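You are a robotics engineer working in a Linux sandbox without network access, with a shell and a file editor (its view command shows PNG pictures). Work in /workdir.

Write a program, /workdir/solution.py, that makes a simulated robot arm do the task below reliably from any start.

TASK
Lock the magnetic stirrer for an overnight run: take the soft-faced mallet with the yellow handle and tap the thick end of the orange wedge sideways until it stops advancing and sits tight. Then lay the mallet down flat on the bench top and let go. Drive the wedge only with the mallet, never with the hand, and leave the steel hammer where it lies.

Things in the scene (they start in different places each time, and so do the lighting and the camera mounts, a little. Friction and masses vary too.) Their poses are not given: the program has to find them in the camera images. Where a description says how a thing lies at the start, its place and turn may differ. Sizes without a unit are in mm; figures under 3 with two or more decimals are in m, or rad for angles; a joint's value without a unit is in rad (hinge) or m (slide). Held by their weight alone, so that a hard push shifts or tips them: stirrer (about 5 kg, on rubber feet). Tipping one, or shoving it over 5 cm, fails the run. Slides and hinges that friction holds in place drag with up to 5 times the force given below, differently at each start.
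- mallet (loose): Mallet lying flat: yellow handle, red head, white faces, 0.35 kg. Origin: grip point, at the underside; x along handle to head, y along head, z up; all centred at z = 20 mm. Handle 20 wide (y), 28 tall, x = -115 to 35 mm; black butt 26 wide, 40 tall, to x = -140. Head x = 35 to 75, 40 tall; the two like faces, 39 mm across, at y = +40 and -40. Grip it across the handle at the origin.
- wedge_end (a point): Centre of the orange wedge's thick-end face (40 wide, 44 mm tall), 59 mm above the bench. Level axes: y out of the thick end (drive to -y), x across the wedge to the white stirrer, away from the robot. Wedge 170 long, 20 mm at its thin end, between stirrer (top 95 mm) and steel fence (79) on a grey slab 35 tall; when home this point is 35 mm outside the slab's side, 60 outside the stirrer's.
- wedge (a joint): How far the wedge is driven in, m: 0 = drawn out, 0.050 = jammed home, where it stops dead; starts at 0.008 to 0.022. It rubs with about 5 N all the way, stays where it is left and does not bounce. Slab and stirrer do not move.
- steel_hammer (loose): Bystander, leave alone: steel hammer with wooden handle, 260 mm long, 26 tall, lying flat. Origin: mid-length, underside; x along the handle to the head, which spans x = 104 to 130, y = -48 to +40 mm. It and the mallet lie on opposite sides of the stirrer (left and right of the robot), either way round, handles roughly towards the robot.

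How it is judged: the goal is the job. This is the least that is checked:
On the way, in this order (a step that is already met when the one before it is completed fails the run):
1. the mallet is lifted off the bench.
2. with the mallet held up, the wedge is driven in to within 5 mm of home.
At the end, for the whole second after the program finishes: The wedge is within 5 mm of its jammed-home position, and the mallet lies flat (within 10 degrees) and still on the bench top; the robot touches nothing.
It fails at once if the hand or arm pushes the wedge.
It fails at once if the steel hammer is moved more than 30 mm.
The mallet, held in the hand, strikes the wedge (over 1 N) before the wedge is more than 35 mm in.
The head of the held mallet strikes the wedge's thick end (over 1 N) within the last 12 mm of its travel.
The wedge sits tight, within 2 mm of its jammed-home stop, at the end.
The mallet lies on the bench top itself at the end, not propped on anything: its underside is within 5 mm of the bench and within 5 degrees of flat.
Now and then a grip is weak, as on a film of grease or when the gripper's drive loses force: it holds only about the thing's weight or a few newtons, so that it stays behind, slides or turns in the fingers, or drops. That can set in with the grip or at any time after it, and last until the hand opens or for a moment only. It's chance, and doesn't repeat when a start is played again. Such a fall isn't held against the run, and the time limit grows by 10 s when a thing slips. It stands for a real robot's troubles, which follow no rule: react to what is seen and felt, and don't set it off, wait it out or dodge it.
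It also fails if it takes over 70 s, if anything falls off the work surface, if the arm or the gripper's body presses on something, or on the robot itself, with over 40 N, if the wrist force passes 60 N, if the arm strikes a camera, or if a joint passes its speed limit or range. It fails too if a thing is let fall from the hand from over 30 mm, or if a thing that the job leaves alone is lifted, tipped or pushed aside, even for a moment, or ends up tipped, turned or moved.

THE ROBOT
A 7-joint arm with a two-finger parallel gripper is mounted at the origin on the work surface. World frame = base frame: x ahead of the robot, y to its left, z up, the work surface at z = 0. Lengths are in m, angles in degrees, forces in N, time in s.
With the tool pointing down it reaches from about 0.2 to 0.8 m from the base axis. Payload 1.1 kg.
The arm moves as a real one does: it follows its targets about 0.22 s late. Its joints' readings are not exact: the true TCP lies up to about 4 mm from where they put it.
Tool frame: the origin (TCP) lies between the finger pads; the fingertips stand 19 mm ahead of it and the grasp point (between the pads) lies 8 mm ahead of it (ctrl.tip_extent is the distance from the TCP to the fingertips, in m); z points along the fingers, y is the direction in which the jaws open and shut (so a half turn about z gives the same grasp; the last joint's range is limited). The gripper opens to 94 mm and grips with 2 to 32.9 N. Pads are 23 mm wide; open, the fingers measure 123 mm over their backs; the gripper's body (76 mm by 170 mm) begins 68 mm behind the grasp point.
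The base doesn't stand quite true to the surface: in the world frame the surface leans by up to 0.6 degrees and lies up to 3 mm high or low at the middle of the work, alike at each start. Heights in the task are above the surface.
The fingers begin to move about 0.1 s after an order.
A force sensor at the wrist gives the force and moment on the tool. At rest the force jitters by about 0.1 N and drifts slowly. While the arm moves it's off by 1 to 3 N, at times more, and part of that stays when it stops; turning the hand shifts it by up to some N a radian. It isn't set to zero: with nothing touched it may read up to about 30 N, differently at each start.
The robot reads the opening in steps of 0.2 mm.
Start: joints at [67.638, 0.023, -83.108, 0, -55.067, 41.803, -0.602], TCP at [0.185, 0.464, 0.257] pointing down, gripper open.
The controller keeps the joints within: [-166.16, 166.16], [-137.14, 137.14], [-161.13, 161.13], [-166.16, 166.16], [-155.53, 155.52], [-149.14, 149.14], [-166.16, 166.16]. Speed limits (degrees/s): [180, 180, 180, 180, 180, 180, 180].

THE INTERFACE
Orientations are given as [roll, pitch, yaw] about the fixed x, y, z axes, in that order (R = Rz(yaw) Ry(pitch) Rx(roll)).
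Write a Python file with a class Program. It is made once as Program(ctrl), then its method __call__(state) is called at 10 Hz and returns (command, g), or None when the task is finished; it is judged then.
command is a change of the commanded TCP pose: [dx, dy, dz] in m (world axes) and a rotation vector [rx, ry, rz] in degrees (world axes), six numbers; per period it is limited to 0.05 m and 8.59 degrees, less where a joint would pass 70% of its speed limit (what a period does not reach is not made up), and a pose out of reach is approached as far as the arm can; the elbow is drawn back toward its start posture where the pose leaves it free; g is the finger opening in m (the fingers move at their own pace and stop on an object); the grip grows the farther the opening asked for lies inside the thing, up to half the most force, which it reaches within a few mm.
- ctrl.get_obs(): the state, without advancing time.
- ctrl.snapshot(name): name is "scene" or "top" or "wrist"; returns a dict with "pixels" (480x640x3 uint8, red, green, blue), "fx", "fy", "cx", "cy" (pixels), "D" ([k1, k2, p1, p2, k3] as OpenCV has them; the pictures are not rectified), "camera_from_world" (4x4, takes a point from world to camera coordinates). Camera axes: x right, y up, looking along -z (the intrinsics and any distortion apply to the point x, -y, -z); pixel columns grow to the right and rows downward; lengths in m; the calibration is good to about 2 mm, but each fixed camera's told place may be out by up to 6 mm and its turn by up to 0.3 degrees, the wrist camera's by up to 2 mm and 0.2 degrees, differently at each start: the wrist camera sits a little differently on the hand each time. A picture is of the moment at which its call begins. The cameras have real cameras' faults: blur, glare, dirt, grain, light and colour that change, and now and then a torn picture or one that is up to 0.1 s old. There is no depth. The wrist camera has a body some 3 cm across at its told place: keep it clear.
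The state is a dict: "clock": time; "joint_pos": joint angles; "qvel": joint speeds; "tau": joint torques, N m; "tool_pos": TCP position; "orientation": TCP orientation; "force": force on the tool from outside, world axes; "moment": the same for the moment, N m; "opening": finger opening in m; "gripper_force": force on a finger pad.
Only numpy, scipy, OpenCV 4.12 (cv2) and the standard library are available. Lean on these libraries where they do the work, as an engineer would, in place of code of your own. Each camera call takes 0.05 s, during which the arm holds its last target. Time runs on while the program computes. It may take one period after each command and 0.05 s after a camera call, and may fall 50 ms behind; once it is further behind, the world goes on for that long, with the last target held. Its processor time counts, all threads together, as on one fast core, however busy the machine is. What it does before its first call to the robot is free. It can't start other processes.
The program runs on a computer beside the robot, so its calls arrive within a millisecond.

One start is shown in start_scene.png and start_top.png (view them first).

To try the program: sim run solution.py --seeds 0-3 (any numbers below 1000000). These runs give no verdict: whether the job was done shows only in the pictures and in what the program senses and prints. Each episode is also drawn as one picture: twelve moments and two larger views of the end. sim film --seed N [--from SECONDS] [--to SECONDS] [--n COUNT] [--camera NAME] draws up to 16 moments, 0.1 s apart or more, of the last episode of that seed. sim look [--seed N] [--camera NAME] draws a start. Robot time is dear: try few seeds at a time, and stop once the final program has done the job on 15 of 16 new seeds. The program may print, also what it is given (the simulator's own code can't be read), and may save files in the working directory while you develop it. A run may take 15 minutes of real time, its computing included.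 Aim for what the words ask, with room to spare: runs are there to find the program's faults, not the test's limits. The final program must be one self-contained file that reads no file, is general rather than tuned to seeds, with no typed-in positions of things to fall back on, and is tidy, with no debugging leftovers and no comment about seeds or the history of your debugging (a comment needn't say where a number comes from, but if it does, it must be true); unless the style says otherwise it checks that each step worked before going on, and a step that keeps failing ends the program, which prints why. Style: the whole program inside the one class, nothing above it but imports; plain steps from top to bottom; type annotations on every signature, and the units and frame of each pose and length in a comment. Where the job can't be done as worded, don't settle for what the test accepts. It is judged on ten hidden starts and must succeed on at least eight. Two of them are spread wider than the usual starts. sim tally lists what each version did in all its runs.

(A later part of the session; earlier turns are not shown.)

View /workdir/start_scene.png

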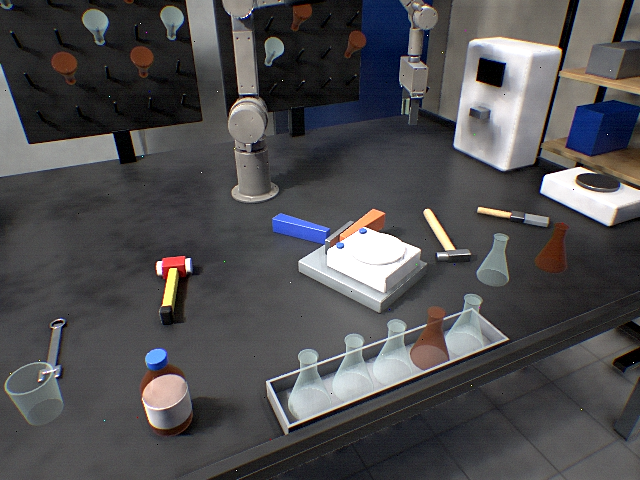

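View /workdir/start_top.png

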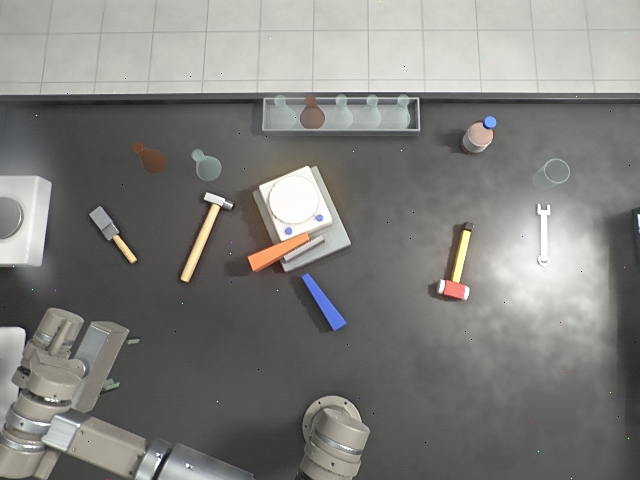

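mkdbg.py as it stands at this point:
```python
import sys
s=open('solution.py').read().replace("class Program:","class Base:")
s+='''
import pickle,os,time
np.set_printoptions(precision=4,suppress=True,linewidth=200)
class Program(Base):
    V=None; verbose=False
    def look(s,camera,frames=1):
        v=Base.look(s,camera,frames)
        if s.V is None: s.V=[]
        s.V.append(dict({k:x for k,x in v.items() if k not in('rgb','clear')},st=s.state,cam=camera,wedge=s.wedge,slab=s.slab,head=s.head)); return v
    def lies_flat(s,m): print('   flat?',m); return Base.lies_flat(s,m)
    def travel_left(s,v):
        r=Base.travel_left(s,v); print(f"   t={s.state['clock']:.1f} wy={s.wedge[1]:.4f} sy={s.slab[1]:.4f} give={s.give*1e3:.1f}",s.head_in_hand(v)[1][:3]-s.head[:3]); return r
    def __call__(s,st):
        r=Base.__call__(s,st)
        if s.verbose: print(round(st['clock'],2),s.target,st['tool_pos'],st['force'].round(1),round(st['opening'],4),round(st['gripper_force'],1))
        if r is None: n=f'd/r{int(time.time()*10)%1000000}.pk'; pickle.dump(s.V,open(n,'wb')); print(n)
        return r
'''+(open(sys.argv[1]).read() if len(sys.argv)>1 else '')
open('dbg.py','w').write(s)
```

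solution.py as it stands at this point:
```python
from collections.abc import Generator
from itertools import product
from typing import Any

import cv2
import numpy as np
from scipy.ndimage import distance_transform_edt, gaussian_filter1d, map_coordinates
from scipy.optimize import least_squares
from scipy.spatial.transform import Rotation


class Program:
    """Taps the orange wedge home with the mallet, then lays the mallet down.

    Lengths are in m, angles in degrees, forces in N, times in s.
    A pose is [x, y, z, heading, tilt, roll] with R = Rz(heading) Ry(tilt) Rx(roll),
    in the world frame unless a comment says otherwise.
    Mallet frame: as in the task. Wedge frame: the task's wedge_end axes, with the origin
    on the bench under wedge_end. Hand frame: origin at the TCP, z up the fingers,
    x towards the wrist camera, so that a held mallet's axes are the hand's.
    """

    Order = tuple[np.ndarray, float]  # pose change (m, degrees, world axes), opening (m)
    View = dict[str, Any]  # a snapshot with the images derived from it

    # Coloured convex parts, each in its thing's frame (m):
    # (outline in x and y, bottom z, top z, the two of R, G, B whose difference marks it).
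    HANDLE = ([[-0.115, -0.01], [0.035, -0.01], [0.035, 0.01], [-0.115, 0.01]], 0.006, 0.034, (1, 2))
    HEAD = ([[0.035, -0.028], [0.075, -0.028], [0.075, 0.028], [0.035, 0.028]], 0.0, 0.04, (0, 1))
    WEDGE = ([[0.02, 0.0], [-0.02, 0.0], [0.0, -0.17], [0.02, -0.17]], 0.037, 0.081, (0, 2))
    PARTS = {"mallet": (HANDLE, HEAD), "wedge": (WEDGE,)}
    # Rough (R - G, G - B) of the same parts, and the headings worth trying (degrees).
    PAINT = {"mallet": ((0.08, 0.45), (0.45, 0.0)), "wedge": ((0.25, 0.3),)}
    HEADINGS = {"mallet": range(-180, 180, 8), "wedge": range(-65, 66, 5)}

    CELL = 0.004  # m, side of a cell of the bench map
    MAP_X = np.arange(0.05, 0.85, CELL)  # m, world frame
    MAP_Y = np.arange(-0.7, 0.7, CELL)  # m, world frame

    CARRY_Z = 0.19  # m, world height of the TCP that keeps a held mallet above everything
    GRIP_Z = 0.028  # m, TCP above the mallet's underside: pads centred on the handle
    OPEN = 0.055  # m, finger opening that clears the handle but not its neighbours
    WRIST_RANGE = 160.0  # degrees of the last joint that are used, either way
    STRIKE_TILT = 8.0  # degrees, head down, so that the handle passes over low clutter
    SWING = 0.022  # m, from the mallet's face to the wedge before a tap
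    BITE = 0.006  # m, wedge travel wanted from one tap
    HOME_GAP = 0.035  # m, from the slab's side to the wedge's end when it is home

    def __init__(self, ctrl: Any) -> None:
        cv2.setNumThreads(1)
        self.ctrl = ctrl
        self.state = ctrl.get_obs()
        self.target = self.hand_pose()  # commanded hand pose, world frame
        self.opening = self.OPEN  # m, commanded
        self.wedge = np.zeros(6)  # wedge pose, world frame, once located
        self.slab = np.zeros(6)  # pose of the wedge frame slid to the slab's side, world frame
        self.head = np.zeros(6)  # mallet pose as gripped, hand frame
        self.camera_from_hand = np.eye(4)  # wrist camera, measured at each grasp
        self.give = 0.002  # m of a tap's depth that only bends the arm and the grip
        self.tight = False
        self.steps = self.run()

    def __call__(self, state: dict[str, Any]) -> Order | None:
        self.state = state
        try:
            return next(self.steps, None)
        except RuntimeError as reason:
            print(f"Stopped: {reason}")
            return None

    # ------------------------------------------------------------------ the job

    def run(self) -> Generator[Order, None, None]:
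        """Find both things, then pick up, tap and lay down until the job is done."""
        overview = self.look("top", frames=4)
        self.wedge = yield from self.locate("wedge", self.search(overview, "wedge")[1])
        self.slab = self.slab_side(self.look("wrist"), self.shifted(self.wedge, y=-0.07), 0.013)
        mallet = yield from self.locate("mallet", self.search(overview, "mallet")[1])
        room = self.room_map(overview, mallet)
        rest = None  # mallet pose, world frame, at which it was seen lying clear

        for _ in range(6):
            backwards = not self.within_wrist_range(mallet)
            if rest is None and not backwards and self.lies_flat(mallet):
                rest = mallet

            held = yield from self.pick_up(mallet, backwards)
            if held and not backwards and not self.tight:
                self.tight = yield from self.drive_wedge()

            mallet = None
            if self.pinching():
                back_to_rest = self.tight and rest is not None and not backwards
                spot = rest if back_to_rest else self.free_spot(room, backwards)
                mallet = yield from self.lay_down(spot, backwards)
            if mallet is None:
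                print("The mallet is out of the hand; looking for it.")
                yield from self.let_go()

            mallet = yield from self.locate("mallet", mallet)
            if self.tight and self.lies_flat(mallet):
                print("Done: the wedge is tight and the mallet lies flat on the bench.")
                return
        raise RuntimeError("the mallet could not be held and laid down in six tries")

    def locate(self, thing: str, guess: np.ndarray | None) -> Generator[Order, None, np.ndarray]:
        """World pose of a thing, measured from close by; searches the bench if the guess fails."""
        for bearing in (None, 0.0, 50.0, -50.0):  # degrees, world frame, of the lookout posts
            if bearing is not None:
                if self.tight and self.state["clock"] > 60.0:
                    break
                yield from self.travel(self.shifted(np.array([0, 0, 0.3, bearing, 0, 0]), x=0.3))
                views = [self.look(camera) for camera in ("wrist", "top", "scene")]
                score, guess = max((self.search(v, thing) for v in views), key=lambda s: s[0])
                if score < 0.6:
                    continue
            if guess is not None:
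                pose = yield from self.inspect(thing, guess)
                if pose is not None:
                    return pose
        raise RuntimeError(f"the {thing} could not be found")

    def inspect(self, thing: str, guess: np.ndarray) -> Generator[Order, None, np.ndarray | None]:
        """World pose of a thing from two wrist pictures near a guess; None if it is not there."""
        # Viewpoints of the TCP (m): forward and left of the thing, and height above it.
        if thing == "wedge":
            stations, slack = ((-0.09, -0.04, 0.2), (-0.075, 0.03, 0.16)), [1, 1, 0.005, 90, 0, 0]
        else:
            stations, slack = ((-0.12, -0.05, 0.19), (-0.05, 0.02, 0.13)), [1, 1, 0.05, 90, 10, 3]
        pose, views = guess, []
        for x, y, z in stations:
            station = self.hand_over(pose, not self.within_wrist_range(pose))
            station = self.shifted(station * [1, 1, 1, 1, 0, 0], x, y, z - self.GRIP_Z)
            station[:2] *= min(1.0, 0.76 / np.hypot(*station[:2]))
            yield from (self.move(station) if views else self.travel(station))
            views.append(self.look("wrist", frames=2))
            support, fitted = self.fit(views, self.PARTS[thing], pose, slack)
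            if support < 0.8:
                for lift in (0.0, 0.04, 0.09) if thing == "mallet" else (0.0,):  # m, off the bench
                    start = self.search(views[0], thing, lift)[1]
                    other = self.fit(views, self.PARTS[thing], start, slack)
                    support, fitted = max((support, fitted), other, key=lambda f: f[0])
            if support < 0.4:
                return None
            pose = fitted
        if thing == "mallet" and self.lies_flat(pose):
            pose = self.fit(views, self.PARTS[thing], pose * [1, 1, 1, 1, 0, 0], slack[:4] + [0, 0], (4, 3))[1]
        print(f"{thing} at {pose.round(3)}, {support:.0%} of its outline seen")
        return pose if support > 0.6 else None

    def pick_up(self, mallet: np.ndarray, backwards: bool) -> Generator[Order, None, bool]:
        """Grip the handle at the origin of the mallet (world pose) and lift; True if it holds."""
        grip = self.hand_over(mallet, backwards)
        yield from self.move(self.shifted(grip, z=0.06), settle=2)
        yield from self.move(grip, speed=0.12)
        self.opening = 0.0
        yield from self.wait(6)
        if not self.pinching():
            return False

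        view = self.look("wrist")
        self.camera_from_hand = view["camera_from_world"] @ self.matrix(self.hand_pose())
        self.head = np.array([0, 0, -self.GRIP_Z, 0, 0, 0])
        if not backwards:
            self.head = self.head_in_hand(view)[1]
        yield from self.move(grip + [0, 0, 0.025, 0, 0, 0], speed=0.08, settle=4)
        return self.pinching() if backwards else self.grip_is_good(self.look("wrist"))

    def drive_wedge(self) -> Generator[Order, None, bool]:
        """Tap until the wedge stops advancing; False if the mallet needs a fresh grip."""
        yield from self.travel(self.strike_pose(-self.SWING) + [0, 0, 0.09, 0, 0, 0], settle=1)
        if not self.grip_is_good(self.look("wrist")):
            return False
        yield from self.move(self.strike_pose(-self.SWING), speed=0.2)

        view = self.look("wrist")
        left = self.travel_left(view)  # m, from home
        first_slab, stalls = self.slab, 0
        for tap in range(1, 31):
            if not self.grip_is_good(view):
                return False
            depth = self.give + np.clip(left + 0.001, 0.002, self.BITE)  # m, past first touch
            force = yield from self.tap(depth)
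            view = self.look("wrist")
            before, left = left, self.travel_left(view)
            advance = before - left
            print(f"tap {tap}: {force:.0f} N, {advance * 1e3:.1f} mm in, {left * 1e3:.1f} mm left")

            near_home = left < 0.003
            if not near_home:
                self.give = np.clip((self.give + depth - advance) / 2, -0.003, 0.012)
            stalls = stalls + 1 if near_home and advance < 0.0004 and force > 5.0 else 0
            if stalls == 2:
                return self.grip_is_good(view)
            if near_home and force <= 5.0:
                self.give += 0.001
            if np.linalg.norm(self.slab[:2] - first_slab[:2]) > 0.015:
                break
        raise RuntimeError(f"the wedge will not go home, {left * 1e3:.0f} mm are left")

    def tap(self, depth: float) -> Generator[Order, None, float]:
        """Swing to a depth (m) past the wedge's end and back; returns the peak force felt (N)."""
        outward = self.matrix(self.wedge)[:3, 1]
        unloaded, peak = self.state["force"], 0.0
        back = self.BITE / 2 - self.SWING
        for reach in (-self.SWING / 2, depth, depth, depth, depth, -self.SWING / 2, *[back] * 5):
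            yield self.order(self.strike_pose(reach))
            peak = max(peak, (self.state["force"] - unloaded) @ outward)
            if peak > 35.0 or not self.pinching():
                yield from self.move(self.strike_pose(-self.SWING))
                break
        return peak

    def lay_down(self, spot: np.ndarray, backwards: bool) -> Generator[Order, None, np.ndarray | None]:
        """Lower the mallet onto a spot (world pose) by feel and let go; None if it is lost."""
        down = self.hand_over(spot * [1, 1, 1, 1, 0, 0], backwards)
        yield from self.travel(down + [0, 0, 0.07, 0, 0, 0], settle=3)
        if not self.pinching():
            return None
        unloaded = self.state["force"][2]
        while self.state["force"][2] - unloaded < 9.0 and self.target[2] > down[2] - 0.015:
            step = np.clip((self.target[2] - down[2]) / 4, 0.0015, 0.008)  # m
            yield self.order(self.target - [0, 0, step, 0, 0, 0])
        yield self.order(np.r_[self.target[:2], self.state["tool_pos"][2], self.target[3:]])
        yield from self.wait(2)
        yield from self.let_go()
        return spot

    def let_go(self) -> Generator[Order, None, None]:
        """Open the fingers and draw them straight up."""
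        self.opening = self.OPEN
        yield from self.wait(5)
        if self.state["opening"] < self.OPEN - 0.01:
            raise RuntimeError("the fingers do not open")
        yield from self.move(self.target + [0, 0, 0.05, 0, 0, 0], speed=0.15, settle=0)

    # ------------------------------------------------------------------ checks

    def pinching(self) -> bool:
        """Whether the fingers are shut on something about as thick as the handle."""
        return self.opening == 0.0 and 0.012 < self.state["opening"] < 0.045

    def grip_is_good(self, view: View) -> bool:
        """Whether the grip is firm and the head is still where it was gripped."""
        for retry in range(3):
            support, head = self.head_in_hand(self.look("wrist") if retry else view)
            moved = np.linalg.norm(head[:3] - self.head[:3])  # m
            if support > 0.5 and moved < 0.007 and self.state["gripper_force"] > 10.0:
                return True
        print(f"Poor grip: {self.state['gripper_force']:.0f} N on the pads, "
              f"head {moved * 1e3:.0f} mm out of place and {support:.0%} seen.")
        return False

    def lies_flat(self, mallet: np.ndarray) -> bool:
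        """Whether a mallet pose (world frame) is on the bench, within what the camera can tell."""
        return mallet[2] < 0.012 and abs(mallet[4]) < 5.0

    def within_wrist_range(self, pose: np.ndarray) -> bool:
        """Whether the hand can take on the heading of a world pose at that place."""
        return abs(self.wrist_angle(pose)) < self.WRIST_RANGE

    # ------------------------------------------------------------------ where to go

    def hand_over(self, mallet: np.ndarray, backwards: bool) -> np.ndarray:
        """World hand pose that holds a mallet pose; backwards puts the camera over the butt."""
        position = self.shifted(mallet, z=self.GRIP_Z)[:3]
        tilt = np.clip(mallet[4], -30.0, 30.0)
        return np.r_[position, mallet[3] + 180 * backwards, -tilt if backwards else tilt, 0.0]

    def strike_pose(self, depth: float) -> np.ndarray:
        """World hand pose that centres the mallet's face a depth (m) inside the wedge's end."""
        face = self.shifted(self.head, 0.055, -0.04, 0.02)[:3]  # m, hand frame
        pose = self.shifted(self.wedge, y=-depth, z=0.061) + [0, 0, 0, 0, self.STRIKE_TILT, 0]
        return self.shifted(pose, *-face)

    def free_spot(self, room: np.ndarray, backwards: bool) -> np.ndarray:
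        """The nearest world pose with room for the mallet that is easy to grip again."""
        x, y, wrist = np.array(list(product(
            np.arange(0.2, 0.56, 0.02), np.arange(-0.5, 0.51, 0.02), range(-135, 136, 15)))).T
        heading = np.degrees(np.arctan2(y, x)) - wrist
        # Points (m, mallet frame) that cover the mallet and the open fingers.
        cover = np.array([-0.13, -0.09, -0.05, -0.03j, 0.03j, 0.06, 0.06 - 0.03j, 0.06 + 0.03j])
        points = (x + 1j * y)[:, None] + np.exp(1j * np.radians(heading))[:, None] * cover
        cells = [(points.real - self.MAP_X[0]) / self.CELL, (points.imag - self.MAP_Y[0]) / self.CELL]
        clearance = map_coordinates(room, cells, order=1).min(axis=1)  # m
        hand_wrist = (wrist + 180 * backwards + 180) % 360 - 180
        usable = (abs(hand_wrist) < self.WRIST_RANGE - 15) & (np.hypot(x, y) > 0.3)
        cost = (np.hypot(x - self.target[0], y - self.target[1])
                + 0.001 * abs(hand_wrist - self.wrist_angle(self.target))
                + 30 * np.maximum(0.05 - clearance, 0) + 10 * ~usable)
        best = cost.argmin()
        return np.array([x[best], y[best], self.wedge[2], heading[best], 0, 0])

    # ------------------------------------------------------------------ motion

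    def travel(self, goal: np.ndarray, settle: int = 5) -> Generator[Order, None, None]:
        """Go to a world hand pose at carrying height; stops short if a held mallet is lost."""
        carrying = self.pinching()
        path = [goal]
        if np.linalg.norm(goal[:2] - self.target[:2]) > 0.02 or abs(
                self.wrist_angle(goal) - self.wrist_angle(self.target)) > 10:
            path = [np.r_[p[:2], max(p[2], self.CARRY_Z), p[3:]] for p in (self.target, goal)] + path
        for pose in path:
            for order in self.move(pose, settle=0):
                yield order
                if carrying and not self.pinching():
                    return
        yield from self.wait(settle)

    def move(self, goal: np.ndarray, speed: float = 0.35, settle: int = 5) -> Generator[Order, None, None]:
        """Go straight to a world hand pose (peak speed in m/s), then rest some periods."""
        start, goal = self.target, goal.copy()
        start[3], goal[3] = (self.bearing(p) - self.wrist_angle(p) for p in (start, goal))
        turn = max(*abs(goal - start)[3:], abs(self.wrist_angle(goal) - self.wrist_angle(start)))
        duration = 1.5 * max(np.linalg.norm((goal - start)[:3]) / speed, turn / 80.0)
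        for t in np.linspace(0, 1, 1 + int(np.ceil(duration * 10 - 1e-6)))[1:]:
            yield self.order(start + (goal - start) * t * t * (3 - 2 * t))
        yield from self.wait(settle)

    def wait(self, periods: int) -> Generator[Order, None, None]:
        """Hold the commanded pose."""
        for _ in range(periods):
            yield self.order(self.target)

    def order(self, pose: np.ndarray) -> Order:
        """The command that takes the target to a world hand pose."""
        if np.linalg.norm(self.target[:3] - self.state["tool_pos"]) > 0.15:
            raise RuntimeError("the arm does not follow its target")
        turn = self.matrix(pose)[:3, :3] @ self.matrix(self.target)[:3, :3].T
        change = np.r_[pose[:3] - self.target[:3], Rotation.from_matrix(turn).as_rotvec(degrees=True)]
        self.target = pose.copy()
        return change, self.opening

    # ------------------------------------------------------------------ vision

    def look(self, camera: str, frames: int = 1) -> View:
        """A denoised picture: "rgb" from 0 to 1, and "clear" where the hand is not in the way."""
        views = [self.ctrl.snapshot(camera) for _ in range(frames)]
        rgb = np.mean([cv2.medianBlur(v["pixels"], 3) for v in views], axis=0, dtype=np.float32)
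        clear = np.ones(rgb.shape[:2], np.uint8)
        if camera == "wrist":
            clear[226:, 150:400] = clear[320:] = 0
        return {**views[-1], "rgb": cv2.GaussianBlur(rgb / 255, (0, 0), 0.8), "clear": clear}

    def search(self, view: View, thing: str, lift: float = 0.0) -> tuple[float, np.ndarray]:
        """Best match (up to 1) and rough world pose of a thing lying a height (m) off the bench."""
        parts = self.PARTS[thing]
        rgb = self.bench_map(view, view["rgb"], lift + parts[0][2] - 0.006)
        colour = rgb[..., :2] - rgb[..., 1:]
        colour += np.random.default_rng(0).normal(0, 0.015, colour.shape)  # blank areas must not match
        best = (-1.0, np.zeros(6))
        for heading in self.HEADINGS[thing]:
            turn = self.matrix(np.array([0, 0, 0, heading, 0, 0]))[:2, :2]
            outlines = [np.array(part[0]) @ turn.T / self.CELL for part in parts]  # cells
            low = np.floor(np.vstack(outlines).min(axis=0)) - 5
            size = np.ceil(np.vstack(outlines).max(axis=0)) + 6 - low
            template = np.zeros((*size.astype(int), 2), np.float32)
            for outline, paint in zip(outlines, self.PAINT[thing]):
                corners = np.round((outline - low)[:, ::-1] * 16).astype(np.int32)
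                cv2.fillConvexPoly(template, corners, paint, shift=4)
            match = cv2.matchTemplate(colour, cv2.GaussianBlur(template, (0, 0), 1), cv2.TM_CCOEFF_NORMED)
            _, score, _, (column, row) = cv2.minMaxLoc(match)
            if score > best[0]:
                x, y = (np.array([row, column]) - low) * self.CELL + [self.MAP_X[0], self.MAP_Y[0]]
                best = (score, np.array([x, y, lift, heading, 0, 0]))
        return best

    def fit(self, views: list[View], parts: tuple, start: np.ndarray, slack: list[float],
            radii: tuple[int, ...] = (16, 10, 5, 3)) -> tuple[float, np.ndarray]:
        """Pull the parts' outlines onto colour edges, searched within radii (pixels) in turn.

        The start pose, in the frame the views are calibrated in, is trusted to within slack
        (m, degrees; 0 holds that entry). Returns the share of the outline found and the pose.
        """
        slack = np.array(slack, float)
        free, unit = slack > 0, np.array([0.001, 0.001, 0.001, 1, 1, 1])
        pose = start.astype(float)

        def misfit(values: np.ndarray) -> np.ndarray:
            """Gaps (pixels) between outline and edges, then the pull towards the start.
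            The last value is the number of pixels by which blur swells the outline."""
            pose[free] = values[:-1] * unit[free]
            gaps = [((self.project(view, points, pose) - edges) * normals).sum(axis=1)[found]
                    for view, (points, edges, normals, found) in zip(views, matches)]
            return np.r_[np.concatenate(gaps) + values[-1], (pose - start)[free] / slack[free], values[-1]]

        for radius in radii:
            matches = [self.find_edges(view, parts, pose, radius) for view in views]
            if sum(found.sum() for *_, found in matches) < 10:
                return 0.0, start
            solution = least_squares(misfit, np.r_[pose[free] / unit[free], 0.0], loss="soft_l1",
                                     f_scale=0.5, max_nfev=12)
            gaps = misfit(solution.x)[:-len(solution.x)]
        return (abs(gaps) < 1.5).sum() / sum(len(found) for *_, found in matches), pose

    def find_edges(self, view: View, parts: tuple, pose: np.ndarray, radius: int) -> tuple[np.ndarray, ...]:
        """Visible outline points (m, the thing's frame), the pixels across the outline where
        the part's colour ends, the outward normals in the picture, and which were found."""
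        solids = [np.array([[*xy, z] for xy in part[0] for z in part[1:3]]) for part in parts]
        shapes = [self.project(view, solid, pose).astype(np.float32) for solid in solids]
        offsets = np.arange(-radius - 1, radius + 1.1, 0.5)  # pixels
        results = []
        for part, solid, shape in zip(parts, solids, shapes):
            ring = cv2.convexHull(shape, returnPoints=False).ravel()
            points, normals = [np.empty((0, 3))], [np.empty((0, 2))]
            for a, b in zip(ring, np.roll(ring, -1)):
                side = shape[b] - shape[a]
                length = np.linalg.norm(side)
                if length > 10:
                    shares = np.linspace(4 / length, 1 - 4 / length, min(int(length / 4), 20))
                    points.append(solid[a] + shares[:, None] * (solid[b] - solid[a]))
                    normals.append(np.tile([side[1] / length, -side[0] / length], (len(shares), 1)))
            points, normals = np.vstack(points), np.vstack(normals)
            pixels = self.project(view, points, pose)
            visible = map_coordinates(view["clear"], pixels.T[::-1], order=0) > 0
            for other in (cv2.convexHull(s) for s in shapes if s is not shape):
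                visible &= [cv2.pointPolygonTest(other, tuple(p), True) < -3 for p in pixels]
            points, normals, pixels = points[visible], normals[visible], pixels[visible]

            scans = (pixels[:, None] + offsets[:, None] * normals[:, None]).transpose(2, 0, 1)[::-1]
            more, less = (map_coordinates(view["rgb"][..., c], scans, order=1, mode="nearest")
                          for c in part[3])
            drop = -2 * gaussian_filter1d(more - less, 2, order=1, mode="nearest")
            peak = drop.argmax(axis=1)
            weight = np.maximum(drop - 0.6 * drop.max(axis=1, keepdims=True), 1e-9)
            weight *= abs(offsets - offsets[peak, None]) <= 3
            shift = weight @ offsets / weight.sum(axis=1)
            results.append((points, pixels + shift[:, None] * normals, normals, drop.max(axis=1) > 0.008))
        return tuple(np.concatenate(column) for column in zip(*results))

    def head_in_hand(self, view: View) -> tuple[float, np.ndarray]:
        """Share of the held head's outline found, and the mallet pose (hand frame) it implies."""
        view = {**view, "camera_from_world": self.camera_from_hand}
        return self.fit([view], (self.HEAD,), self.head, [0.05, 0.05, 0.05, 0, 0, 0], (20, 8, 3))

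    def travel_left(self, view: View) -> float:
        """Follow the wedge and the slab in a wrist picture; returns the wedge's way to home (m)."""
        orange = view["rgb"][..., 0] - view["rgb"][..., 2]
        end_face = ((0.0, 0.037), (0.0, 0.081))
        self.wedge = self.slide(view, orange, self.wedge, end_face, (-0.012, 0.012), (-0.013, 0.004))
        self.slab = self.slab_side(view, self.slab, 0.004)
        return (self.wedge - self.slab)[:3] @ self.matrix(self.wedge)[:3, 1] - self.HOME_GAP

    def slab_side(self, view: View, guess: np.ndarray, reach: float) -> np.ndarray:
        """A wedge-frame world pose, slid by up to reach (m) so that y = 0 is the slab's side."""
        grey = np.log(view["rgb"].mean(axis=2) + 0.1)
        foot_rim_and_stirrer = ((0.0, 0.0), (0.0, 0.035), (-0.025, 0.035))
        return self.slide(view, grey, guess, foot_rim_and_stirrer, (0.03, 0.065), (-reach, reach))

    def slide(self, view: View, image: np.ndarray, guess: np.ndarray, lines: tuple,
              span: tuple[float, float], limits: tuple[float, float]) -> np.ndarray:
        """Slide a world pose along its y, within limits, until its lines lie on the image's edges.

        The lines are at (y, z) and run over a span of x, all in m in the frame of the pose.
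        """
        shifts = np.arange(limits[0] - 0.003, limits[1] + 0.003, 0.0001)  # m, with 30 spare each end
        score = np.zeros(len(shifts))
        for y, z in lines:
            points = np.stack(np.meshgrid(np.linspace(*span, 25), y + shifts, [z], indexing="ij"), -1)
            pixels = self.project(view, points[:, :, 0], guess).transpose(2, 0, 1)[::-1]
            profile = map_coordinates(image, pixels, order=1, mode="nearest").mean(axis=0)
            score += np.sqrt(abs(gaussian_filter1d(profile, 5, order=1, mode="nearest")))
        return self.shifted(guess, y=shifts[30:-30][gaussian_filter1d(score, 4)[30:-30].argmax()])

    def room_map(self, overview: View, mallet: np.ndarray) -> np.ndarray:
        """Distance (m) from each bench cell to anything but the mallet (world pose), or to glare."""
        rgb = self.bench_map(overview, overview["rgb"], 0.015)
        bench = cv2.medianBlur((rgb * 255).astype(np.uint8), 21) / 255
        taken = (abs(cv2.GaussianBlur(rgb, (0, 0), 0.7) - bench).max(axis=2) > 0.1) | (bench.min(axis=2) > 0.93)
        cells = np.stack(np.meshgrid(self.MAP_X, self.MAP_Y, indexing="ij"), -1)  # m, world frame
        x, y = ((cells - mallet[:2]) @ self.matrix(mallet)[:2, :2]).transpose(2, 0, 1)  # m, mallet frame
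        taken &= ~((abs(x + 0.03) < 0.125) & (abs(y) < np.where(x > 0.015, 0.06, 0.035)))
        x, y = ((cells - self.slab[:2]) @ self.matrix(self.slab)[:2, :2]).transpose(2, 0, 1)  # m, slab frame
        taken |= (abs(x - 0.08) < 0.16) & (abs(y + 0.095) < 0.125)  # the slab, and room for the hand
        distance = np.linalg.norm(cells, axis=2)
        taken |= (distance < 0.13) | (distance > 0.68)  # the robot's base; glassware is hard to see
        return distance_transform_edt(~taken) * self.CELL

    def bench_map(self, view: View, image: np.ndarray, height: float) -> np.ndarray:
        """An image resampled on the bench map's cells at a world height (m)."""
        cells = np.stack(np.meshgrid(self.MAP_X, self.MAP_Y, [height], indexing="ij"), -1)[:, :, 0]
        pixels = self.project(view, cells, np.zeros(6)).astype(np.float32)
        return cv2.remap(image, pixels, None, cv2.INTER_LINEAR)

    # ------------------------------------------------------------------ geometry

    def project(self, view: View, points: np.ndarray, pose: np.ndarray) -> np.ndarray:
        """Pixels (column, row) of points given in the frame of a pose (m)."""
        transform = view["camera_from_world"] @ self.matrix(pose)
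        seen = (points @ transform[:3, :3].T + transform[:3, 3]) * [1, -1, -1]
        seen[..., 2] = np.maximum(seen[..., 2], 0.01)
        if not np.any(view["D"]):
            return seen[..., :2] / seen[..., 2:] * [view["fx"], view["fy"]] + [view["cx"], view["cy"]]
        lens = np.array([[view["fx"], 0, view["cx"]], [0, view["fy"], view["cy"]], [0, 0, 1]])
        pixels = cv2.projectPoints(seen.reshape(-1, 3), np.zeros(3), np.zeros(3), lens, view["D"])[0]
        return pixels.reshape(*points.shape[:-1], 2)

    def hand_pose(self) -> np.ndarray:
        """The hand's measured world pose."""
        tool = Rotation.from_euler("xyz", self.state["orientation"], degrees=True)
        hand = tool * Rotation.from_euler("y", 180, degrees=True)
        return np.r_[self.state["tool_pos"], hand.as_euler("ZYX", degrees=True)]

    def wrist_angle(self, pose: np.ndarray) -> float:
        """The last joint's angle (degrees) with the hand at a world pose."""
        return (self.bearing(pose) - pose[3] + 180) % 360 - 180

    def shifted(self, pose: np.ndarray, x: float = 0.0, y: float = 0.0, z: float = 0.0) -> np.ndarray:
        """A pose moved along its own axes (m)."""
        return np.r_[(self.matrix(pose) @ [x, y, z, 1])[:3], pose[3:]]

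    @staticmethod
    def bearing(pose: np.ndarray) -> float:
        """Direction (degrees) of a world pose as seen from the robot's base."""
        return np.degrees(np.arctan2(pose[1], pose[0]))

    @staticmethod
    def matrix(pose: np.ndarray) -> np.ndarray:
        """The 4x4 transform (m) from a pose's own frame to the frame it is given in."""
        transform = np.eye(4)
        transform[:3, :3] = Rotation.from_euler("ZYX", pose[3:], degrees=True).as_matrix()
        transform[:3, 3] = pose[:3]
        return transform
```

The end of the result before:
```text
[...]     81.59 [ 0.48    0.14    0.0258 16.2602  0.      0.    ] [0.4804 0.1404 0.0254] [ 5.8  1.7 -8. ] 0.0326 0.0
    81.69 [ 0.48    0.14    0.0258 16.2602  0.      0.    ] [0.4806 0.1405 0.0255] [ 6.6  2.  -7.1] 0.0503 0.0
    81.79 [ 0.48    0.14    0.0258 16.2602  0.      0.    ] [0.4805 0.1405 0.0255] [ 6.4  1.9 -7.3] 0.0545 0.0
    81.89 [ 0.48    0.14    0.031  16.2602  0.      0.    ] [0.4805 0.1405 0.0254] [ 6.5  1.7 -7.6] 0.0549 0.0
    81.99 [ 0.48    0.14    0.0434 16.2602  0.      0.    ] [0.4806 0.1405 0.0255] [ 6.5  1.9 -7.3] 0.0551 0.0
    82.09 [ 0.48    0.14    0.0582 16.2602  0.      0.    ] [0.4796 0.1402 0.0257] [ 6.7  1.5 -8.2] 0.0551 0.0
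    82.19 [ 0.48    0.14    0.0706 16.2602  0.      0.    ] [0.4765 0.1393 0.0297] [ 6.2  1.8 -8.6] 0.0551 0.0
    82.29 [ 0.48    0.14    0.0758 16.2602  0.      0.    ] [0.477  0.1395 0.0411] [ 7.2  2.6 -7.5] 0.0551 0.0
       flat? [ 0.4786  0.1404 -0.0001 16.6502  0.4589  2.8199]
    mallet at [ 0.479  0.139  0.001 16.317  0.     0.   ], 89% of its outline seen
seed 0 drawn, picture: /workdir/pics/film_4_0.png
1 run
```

```bash
cd /workdir; sim film --seed 0 --from 9 --to 13.5 --n 16 --camera wrist; sim film --seed 0 --from 38 --to 46.3 --n 16 --camera wrist; ls -t pics | head -3
```

```text
picture: /workdir/pics/part_0_0.png
picture: /workdir/pics/part_1_0.png
part_1_0.png
part_0_0.png
film_4_0.png
```

View /workdir/pics/part_0_0.png

View /workdir/pics/part_1_0.png

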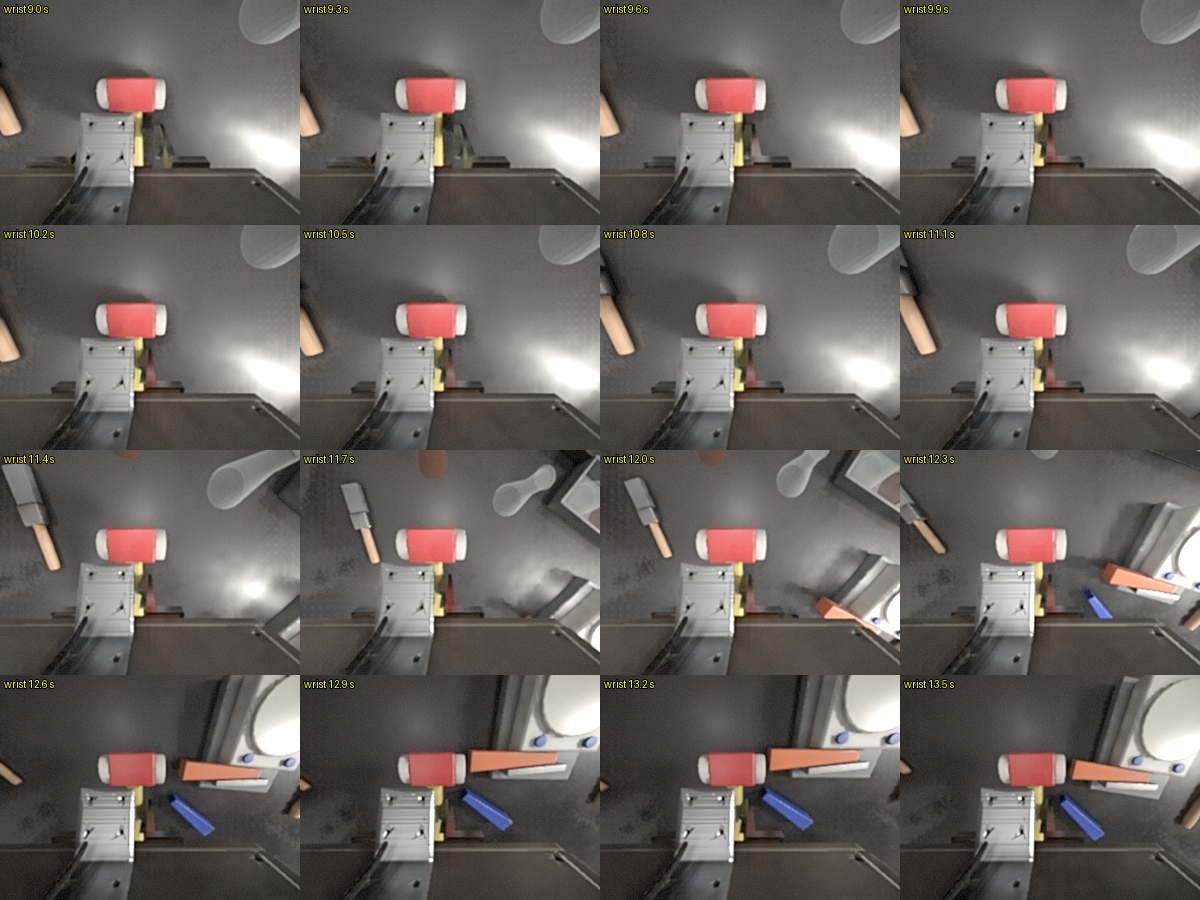

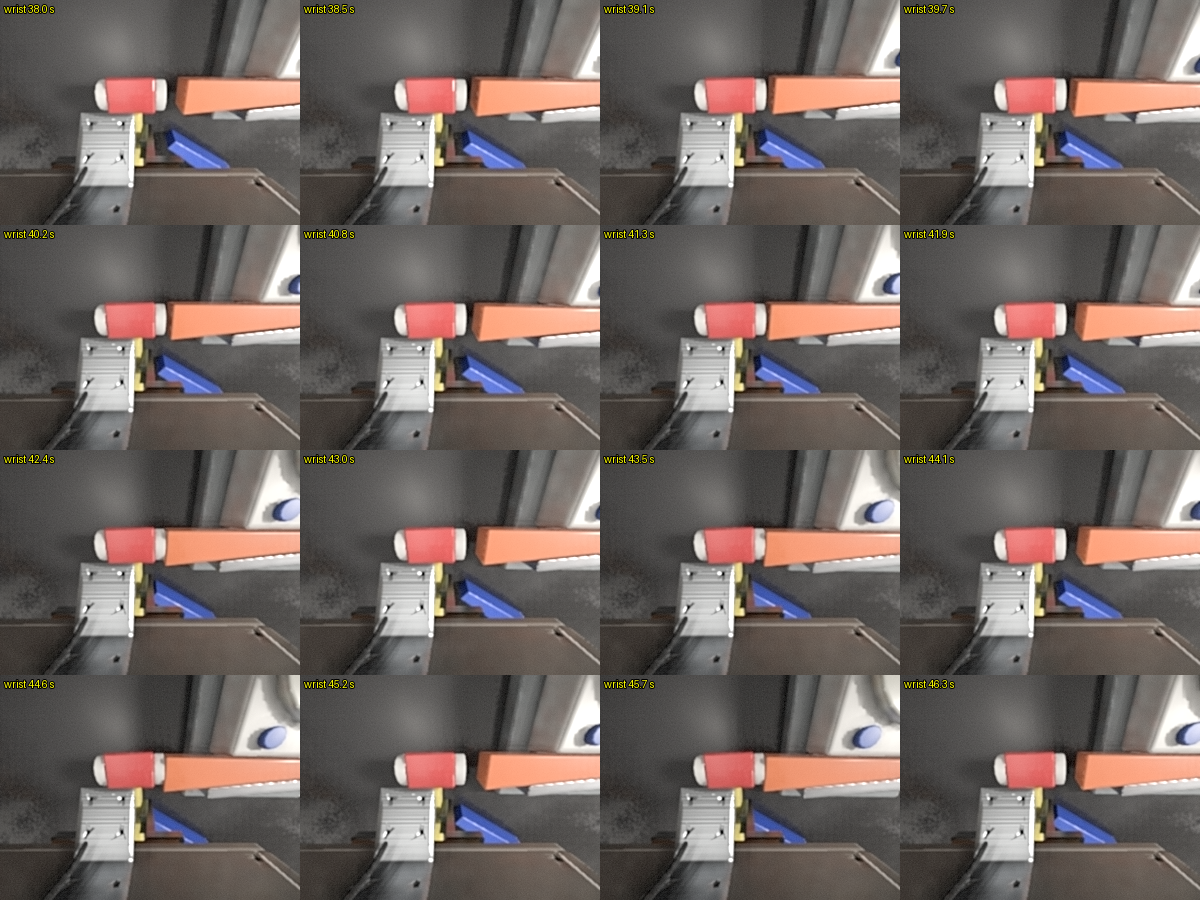

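```bash
cd /workdir; python3 - <<'E'
s=open('solution.py').read()
s=s.replace('''            The last value is the number of pixels by which blur swells the outline."""''','''            The last value sets how much blur swells the outline, by one pixel at most."""''')
s=s.replace("np.concatenate(gaps) + values[-1], (pose","np.concatenate(gaps) + np.tanh(values[-1]), (pose")
s=s.replace("self.head, [0.05, 0.05, 0.05, 0, 0, 0], (20, 8, 3))","self.head, [0.05, 0, 0.05, 0, 0, 0], (20, 10, 4))")
s=s.replace('''        self.head = np.zeros(6)  # mallet pose as gripped, hand frame
''','''        self.head = np.zeros(6)  # mallet pose that the head showed when gripped, hand frame
        self.creep = np.zeros(3)  # m, hand frame, how far the head has moved since
''')
s=s.replace('''            moved = np.linalg.norm(head[:3] - self.head[:3])  # m
            if support > 0.5 and moved < 0.007 and self.state["gripper_force"] > 10.0:
                return True
''','''            creep = (head - self.head)[:3]  # m
            in_place = support > 0.4 and abs(creep[0]) < 0.01 and abs(creep[2]) < 0.015
            if in_place and self.state["gripper_force"] > 10.0:
                self.creep = creep
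                return True
''').replace('''f"head {moved * 1e3:.0f} mm out of place and {support:.0%} seen.")''','''f"head {np.linalg.norm(creep) * 1e3:.0f} mm out of place and {support:.0%} seen.")''')
s=s.replace("face = self.shifted(self.head, 0.055, -0.04, 0.02)[:3]  # m, hand frame","face = self.creep + [self.head[0] + 0.055, -0.04, 0.02 - self.GRIP_Z]  # m, hand frame")
s=s.replace("self.give = 0.002 ","self.give = 0.004 ")
open('solution.py','w').write(s)
s=open('mkdbg.py').read()
s=s.replace("if r is None: n=","if st['clock']>68: r=None\n        if r is None: n=")
s=s.replace("s.head_in_hand(v)[1][:3]-s.head[:3])","s.head_in_hand(v)[1][:3]-s.head[:3],len(s.V)-1)")
open('mkdbg.py','w').write(s)
E
cat > x.py <<'E'
    n=0
    def tap(s,d):
        s.n+=1; s.verbose=s.n==3; r=yield from Base.tap(s,d); s.verbose=False; return r
E
python3 mkdbg.py x.py; sim run dbg.py --seeds 0-2
```

```text
seed 0: ran (69.4 s, 0.45 s of it while the program computed)
  peaks (forces smoothed over 0.04 s; joint_speed as a share of its limit): {'wrist_N': 23.0, 'joint_speed': 0.26}
  printed:
    wedge at [ 0.528  0.062  0.006 -1.5    0.     0.   ], 95% of its outline seen
       flat? [ 0.554   0.3682  0.0015 31.7372  0.343   2.5478]
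    mallet at [ 0.555  0.367  0.002 31.418  0.     0.   ], 91% of its outline seen
       flat? [ 0.5546  0.3671  0.0024 31.4181  0.      0.    ]
       t=13.9 wy=0.0613 sy=-0.0022 give=4.0 [0.0002 0.     0.0005] 9
       t=15.1 wy=0.0563 sy=-0.0023 give=4.0 [0.0003 0.     0.0014] 10
    tap 1: 13 N, 4.9 mm in, 23.6 mm left
       t=16.2 wy=0.0536 sy=-0.0062 give=4.5 [0.0002 0.     0.0014] 11
    tap 2: 11 N, -1.2 mm in, 24.8 mm left
    16.25 [ 0.4761  0.1059  0.0809 -1.4997  8.      0.    ] [0.4761 0.1136 0.0817] [  7.1  -0.2 -12.3] 0.0199 16.4
    16.4 [ 0.4755  0.0808  0.0809 -1.4997  8.      0.    ] [0.4759 0.1154 0.0816] [  6.7  -0.2 -12.3] 0.0199 16.4
    16.5 [ 0.4755  0.0808  0.0809 -1.4997  8.      0.    ] [0.476  0.1151 0.0816] [  6.6   1.7 -12.2] 0.0199 16.4
    16.6 [ 0.4755  0.0808  0.0809 -1.4997  8.      0.    ] [0.4775 0.1064 0.0816] [  6.8  -0.  -12.2] 0.0199 16.4
    16.7 [ 0.4755  0.0808  0.0809 -1.4997  8.      0.    ] [0.4779 0.095  0.0813] [  6.6   0.  -12.4] 0.0199 16.4
    16.8 [ 0.4761  0.1059  0.0809 -1.4997  8.      0.    ] [0.4774 0.0907 0.0816] [  5.8  11.9 -12.3] 0.0201 16.6
    16.9 [ 0.4763  0.1139  0.0809 -1.4997  8.      0.    ] [0.4773 0.0891 0.0817] [  6.4  10.9 -12.8] 0.0201 16.6
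    17.0 [ 0.4763  0.1139  0.0809 -1.4997  8.      0.    ] [0.477  0.0906 0.0817] [  5.7  -1.5 -11.4] 0.0199 16.4
    17.1 [ 0.4763  0.1139  0.0809 -1.4997  8.      0.    ] [0.4759 0.098  0.0817] [  7.5   0.  -11.5] 0.0199 16.4
    17.2 [ 0.4763  0.1139  0.0809 -1.4997  8.      0.    ] [0.4756 0.1056 0.0819] [  7.2  -0.1 -12.5] 0.0199 16.4
    17.3 [ 0.4763  0.1139  0.0809 -1.4997  8.      0.    ] [0.4756 0.11   0.0819] [  6.5   0.2 -12.3] 0.0199 16.4
       t=17.4 wy=0.0488 sy=-0.0062 give=8.1 [0.0003 0.     0.0014] 12
    tap 3: 12 N, 4.8 mm in, 20.0 mm left
       t=18.6 wy=0.0406 sy=-0.0061 give=8.7 [0.0003 0.     0.0018] 13
    tap 4: 13 N, 8.3 mm in, 11.7 mm left
       t=19.7 wy=0.0343 sy=-0.0061 give=7.6 [0.0003 0.     0.0018] 14
    tap 5: 12 N, 6.3 mm in, 5.4 mm left
       t=20.9 wy=0.0326 sy=-0.0061 give=7.4 [0.0007 0.     0.0023] 15
    tap 6: 16 N, 1.7 mm in, 3.7 mm left
       t=22.0 wy=0.0327 sy=-0.0061 give=9.6 [0.0016 0.     0.0006] 16
    tap 7: 17 N, -0.1 mm in, 3.8 mm left
       t=23.1 wy=0.0327 sy=-0.0061 give=12.0 [ 0.0031  0.     -0.0002] 17
    tap 8: 18 N, 0.0 mm in, 3.8 mm left
       t=24.3 wy=0.0326 sy=-0.0061 give=12.0 [0.0048 0.     0.001 ] 18
    tap 9: 17 N, 0.1 mm in, 3.7 mm left
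       t=25.4 wy=0.0326 sy=-0.0062 give=12.0 [0.0063 0.     0.0008] 19
    tap 10: 19 N, -0.1 mm in, 3.8 mm left
       t=26.6 wy=0.0325 sy=-0.0062 give=12.0 [0.0075 0.     0.0003] 20
    tap 11: 17 N, 0.1 mm in, 3.7 mm left
       t=27.8 wy=0.0326 sy=-0.0062 give=12.0 [ 0.0081  0.     -0.0026] 21
    tap 12: 18 N, -0.1 mm in, 3.8 mm left
       t=28.9 wy=0.0325 sy=-0.0062 give=12.0 [ 0.0094  0.     -0.0034] 22
    tap 13: 16 N, 0.1 mm in, 3.7 mm left
       t=30.1 wy=0.0325 sy=-0.0062 give=12.0 [ 0.0107  0.     -0.0045] 23
    tap 14: 17 N, 0.0 mm in, 3.7 mm left
    Poor grip: 16 N on the pads, head 12 mm out of place and 78% seen.
       flat? [ 0.49    0.1443 -0.0019 16.5986 -0.118   2.8376]
    mallet at [ 0.49   0.143 -0.    16.412 -0.     0.   ], 88% of its outline seen
       t=43.9 wy=0.0304 sy=-0.0064 give=12.0 [ 0.0009  0.     -0.0051] 31
       t=45.0 wy=0.0311 sy=-0.0077 give=12.0 [ 0.0027  0.     -0.0039] 32
    tap 1: 22 N, -2.0 mm in, 3.8 mm left
       t=46.1 wy=0.0310 sy=-0.0077 give=12.0 [ 0.0037  0.     -0.0053] 33
    tap 2: 19 N, 0.1 mm in, 3.7 mm left
       t=47.3 wy=0.0310 sy=-0.0077 give=12.0 [ 0.005   0.     -0.0061] 34
    tap 3: 17 N, 0.0 mm in, 3.7 mm left
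       t=48.5 wy=0.0309 sy=-0.0077 give=12.0 [ 0.0063  0.     -0.0063] 35
    tap 4: 18 N, 0.1 mm in, 3.6 mm left
       t=49.6 wy=0.0309 sy=-0.0077 give=12.0 [ 0.0074  0.     -0.007 ] 36
    tap 5: 16 N, 0.0 mm in, 3.6 mm left
       t=50.8 wy=0.0309 sy=-0.0077 give=12.0 [ 0.0085  0.     -0.0078] 37
    tap 6: 17 N, 0.0 mm in, 3.6 mm left
       t=51.9 wy=0.0309 sy=-0.0078 give=12.0 [ 0.0096  0.     -0.0086] 38
    tap 7: 16 N, -0.1 mm in, 3.7 mm left
       t=53.0 wy=0.0309 sy=-0.0078 give=12.0 [ 0.0109  0.     -0.0099] 39
    tap 8: 17 N, 0.0 mm in, 3.7 mm left
    Poor grip: 16 N on the pads, head 15 mm out of place and 74% seen.
       flat? [ 0.4888  0.1437 -0.0016 16.5538 -0.2209  2.4894]
    mallet at [ 0.489  0.142 -0.    16.417 -0.     0.   ], 91% of its outline seen
       t=67.0 wy=0.0286 sy=-0.0080 give=12.0 [ 0.  0. -0.] 47
    d/r145102.pk
seed 1: ran (40.68 s, 0.43 s of it while the program computed)
  peaks (forces smoothed over 0.04 s; joint_speed as a share of its limit): {'wrist_N': 16.88, 'joint_speed': 0.38}
  printed:
    wedge at [  0.575   0.153   0.006 -12.485   0.      0.   ], 100% of its outline seen
       flat? [ 0.4307 -0.4553  0.0075 44.7438 -0.862   4.854 ]
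    mallet at [ 0.432 -0.457  0.008 44.634 -0.     0.   ], 99% of its outline seen
       flat? [ 0.4322 -0.4574  0.0076 44.6341 -0.      0.    ]
       t=17.8 wy=0.1532 sy=0.0798 give=4.0 [-0.0002  0.     -0.001 ] 9
       t=19.0 wy=0.1518 sy=0.0799 give=4.0 [-0.0001  0.     -0.0008] 10
    tap 1: 9 N, 1.5 mm in, 38.7 mm left
       t=20.1 wy=0.1480 sy=0.0799 give=6.2 [-0.0001  0.     -0.0008] 11
    tap 2: 9 N, 3.9 mm in, 34.8 mm left
    20.13 [  0.5333   0.2092   0.0836 -12.4854   8.       0.    ] [0.536  0.2179 0.0844] [-4.1 -4.1 -5.1] 0.0199 16.4
    20.28 [  0.528    0.1855   0.0836 -12.4854   8.       0.    ] [0.536  0.2197 0.0844] [-4.2 -4.1 -5.2] 0.0199 16.4
    20.38 [  0.528    0.1855   0.0836 -12.4854   8.       0.    ] [0.5359 0.2197 0.0843] [-3.3 -2.7 -4.7] 0.0199 16.4
    20.48 [  0.528    0.1855   0.0836 -12.4854   8.       0.    ] [0.5343 0.2113 0.0834] [-3.  -3.6 -6.3] 0.0199 16.4
    20.58 [  0.528    0.1855   0.0836 -12.4854   8.       0.    ] [0.5301 0.199  0.0836] [-4.7 -5.8 -5.5] 0.0199 16.4
    20.68 [  0.5333   0.2092   0.0836 -12.4854   8.       0.    ] [0.5291 0.1949 0.0843] [-5.4  5.8 -7.5] 0.0199 16.5
    20.78 [  0.535    0.217    0.0836 -12.4854   8.       0.    ] [0.5287 0.1935 0.0843] [-4.5  4.6 -7.6] 0.0199 16.5
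    20.88 [  0.535    0.217    0.0836 -12.4854   8.       0.    ] [0.5292 0.1943 0.0845] [-4.2 -6.5 -5.3] 0.0199 16.4
    20.98 [  0.535    0.217    0.0836 -12.4854   8.       0.    ] [0.5308 0.201  0.0854] [-3.9 -4.8 -5.4] 0.0199 16.4
    21.08 [  0.535    0.217    0.0836 -12.4854   8.       0.    ] [0.5339 0.2091 0.0853] [-3.8 -4.4 -5.5] 0.0199 16.4
    21.18 [  0.535    0.217    0.0836 -12.4854   8.       0.    ] [0.5344 0.2136 0.0848] [-4. -4. -6.] 0.0199 16.4
       t=21.3 wy=0.1446 sy=0.0799 give=7.3 [-0.0001  0.     -0.0009] 12
    tap 3: 9 N, 3.5 mm in, 31.3 mm left
       t=22.4 wy=0.1385 sy=0.0799 give=8.5 [-0.0001  0.     -0.0009] 13
    tap 4: 9 N, 6.2 mm in, 25.1 mm left
       t=23.6 wy=0.1338 sy=0.0799 give=8.4 [-0.0001  0.     -0.0009] 14
    tap 5: 10 N, 4.9 mm in, 20.2 mm left
       t=24.7 wy=0.1272 sy=0.0799 give=9.0 [-0.0001  0.     -0.0009] 15
    tap 6: 9 N, 6.7 mm in, 13.5 mm left
       t=25.9 wy=0.1222 sy=0.0799 give=8.6 [-0.0001  0.     -0.0009] 16
    tap 7: 9 N, 5.1 mm in, 8.4 mm left
       t=27.0 wy=0.1165 sy=0.0799 give=9.1 [-0.0001  0.     -0.001 ] 17
    tap 8: 11 N, 5.9 mm in, 2.5 mm left
       t=28.2 wy=0.1164 sy=0.0799 give=9.1 [-0.      0.     -0.0007] 18
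    tap 9: 14 N, 0.1 mm in, 2.4 mm left
       t=29.3 wy=0.1164 sy=0.0800 give=9.1 [ 0.0001  0.     -0.0007] 19
    tap 10: 15 N, 0.1 mm in, 2.3 mm left
       flat? [ 0.4284 -0.4534  0.008  44.9968  0.1215  8.716 ]
    mallet at [ 0.431 -0.456  0.008 44.681  0.     0.   ], 98% of its outline seen
       flat? [ 0.4311 -0.4563  0.0076 44.6808  0.      0.    ]
    Done: the wedge is tight and the mallet lies flat on the bench.
    d/r144808.pk
seed 2: ran (37.42 s, 0.42 s of it while the program computed)
  peaks (forces smoothed over 0.04 s; joint_speed as a share of its limit): {'wrist_N': 18.79, 'joint_speed': 0.23}
  printed:
    wedge at [  0.584   0.153   0.004 -17.521   0.      0.   ], 100% of its outline seen
       flat? [  0.5379  -0.3076   0.0029 -23.6975  -1.5902   2.6515]
    mallet at [  0.536  -0.309   0.006 -23.614  -0.      0.   ], 96% of its outline seen
       flat? [  0.5362  -0.3087   0.0056 -23.6138  -0.       0.    ]
       t=16.3 wy=0.1534 sy=0.0891 give=4.0 [-0.      0.      0.0002] 9
       t=17.5 wy=0.1518 sy=0.0861 give=4.0 [0.0001 0.     0.0004] 10
    tap 1: 12 N, -1.4 mm in, 33.9 mm left
       t=18.6 wy=0.1466 sy=0.0850 give=7.7 [0.0001 0.     0.0005] 11
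    tap 2: 12 N, 4.3 mm in, 29.6 mm left
    18.62 [  0.5465   0.2111   0.0803 -17.5206   8.       0.    ] [0.5506 0.2211 0.0812] [-2.1 -2.6 -9.8] 0.0199 16.4
    18.77 [  0.5388   0.1867   0.0803 -17.5206   8.       0.    ] [0.5508 0.2223 0.0812] [-1.8 -2.6 -9.6] 0.0199 16.4
    18.87 [  0.5388   0.1867   0.0803 -17.5206   8.       0.    ] [0.5505 0.222  0.0809] [-1.7 -1.2 -9.7] 0.0199 16.4
    18.97 [  0.5388   0.1867   0.0803 -17.5206   8.       0.    ] [0.5471 0.2129 0.0798] [ -1.3  -1.5 -10.5] 0.0199 16.4
    19.07 [  0.5388   0.1867   0.0803 -17.5206   8.       0.    ] [0.5417 0.201  0.0803] [ -5.1  10.5 -10.9] 0.0201 16.5
    19.17 [  0.5465   0.2111   0.0803 -17.5206   8.       0.    ] [0.5409 0.1986 0.0812] [ -2.   10.5 -13.7] 0.0201 16.6
    19.27 [  0.5489   0.2187   0.0803 -17.5206   8.       0.    ] [0.5403 0.1969 0.0811] [ -1.    8.7 -13.2] 0.0201 16.6
    19.37 [  0.5489   0.2187   0.0803 -17.5206   8.       0.    ] [0.541  0.1977 0.0813] [ -0.5  -1.9 -11.2] 0.0199 16.4
    19.47 [  0.5489   0.2187   0.0803 -17.5206   8.       0.    ] [0.5434 0.2031 0.0821] [-1.9 -2.8 -9.4] 0.0199 16.4
    19.57 [  0.5489   0.2187   0.0803 -17.5206   8.       0.    ] [0.5471 0.2109 0.082 ] [-1.4 -2.4 -9.9] 0.0199 16.4
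    19.67 [  0.5489   0.2187   0.0803 -17.5206   8.       0.    ] [0.548  0.2154 0.0815] [-1.6 -2.5 -9.7] 0.0199 16.4
       t=19.8 wy=0.1419 sy=0.0851 give=8.5 [0.0001 0.     0.0005] 12
    tap 3: 12 N, 5.0 mm in, 24.6 mm left
       t=20.9 wy=0.1349 sy=0.0851 give=9.0 [0.0001 0.     0.0005] 13
    tap 4: 12 N, 7.4 mm in, 17.2 mm left
       t=22.1 wy=0.1302 sy=0.0852 give=8.3 [0.0001 0.     0.0004] 14
    tap 5: 13 N, 5.1 mm in, 12.1 mm left
       t=23.2 wy=0.1233 sy=0.0853 give=8.8 [0.0001 0.     0.0005] 15
    tap 6: 12 N, 7.3 mm in, 4.8 mm left
       t=24.4 wy=0.1213 sy=0.0856 give=8.1 [0.0004 0.     0.0021] 16
    tap 7: 15 N, 2.4 mm in, 2.4 mm left
       t=25.5 wy=0.1215 sy=0.0856 give=8.1 [0.0009 0.     0.0044] 17
    tap 8: 17 N, -0.2 mm in, 2.6 mm left
       t=26.7 wy=0.1215 sy=0.0855 give=8.1 [0.0009 0.     0.0036] 18
    tap 9: 15 N, -0.1 mm in, 2.7 mm left
       flat? [  0.5381  -0.309    0.0027 -23.249   -1.5983   2.4431]
    mallet at [  0.537  -0.31    0.005 -23.105  -0.      0.   ], 97% of its outline seen
       flat? [  0.5366  -0.3101   0.005  -23.1046  -0.       0.    ]
    Done: the wedge is tight and the mallet lies flat on the bench.
    d/r144787.pk
seed 0 drawn, picture: /workdir/pics/film_7_0.png
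seed 1 drawn, picture: /workdir/pics/film_7_1.png
seed 2 drawn, picture: /workdir/pics/film_7_2.png
3 run
```

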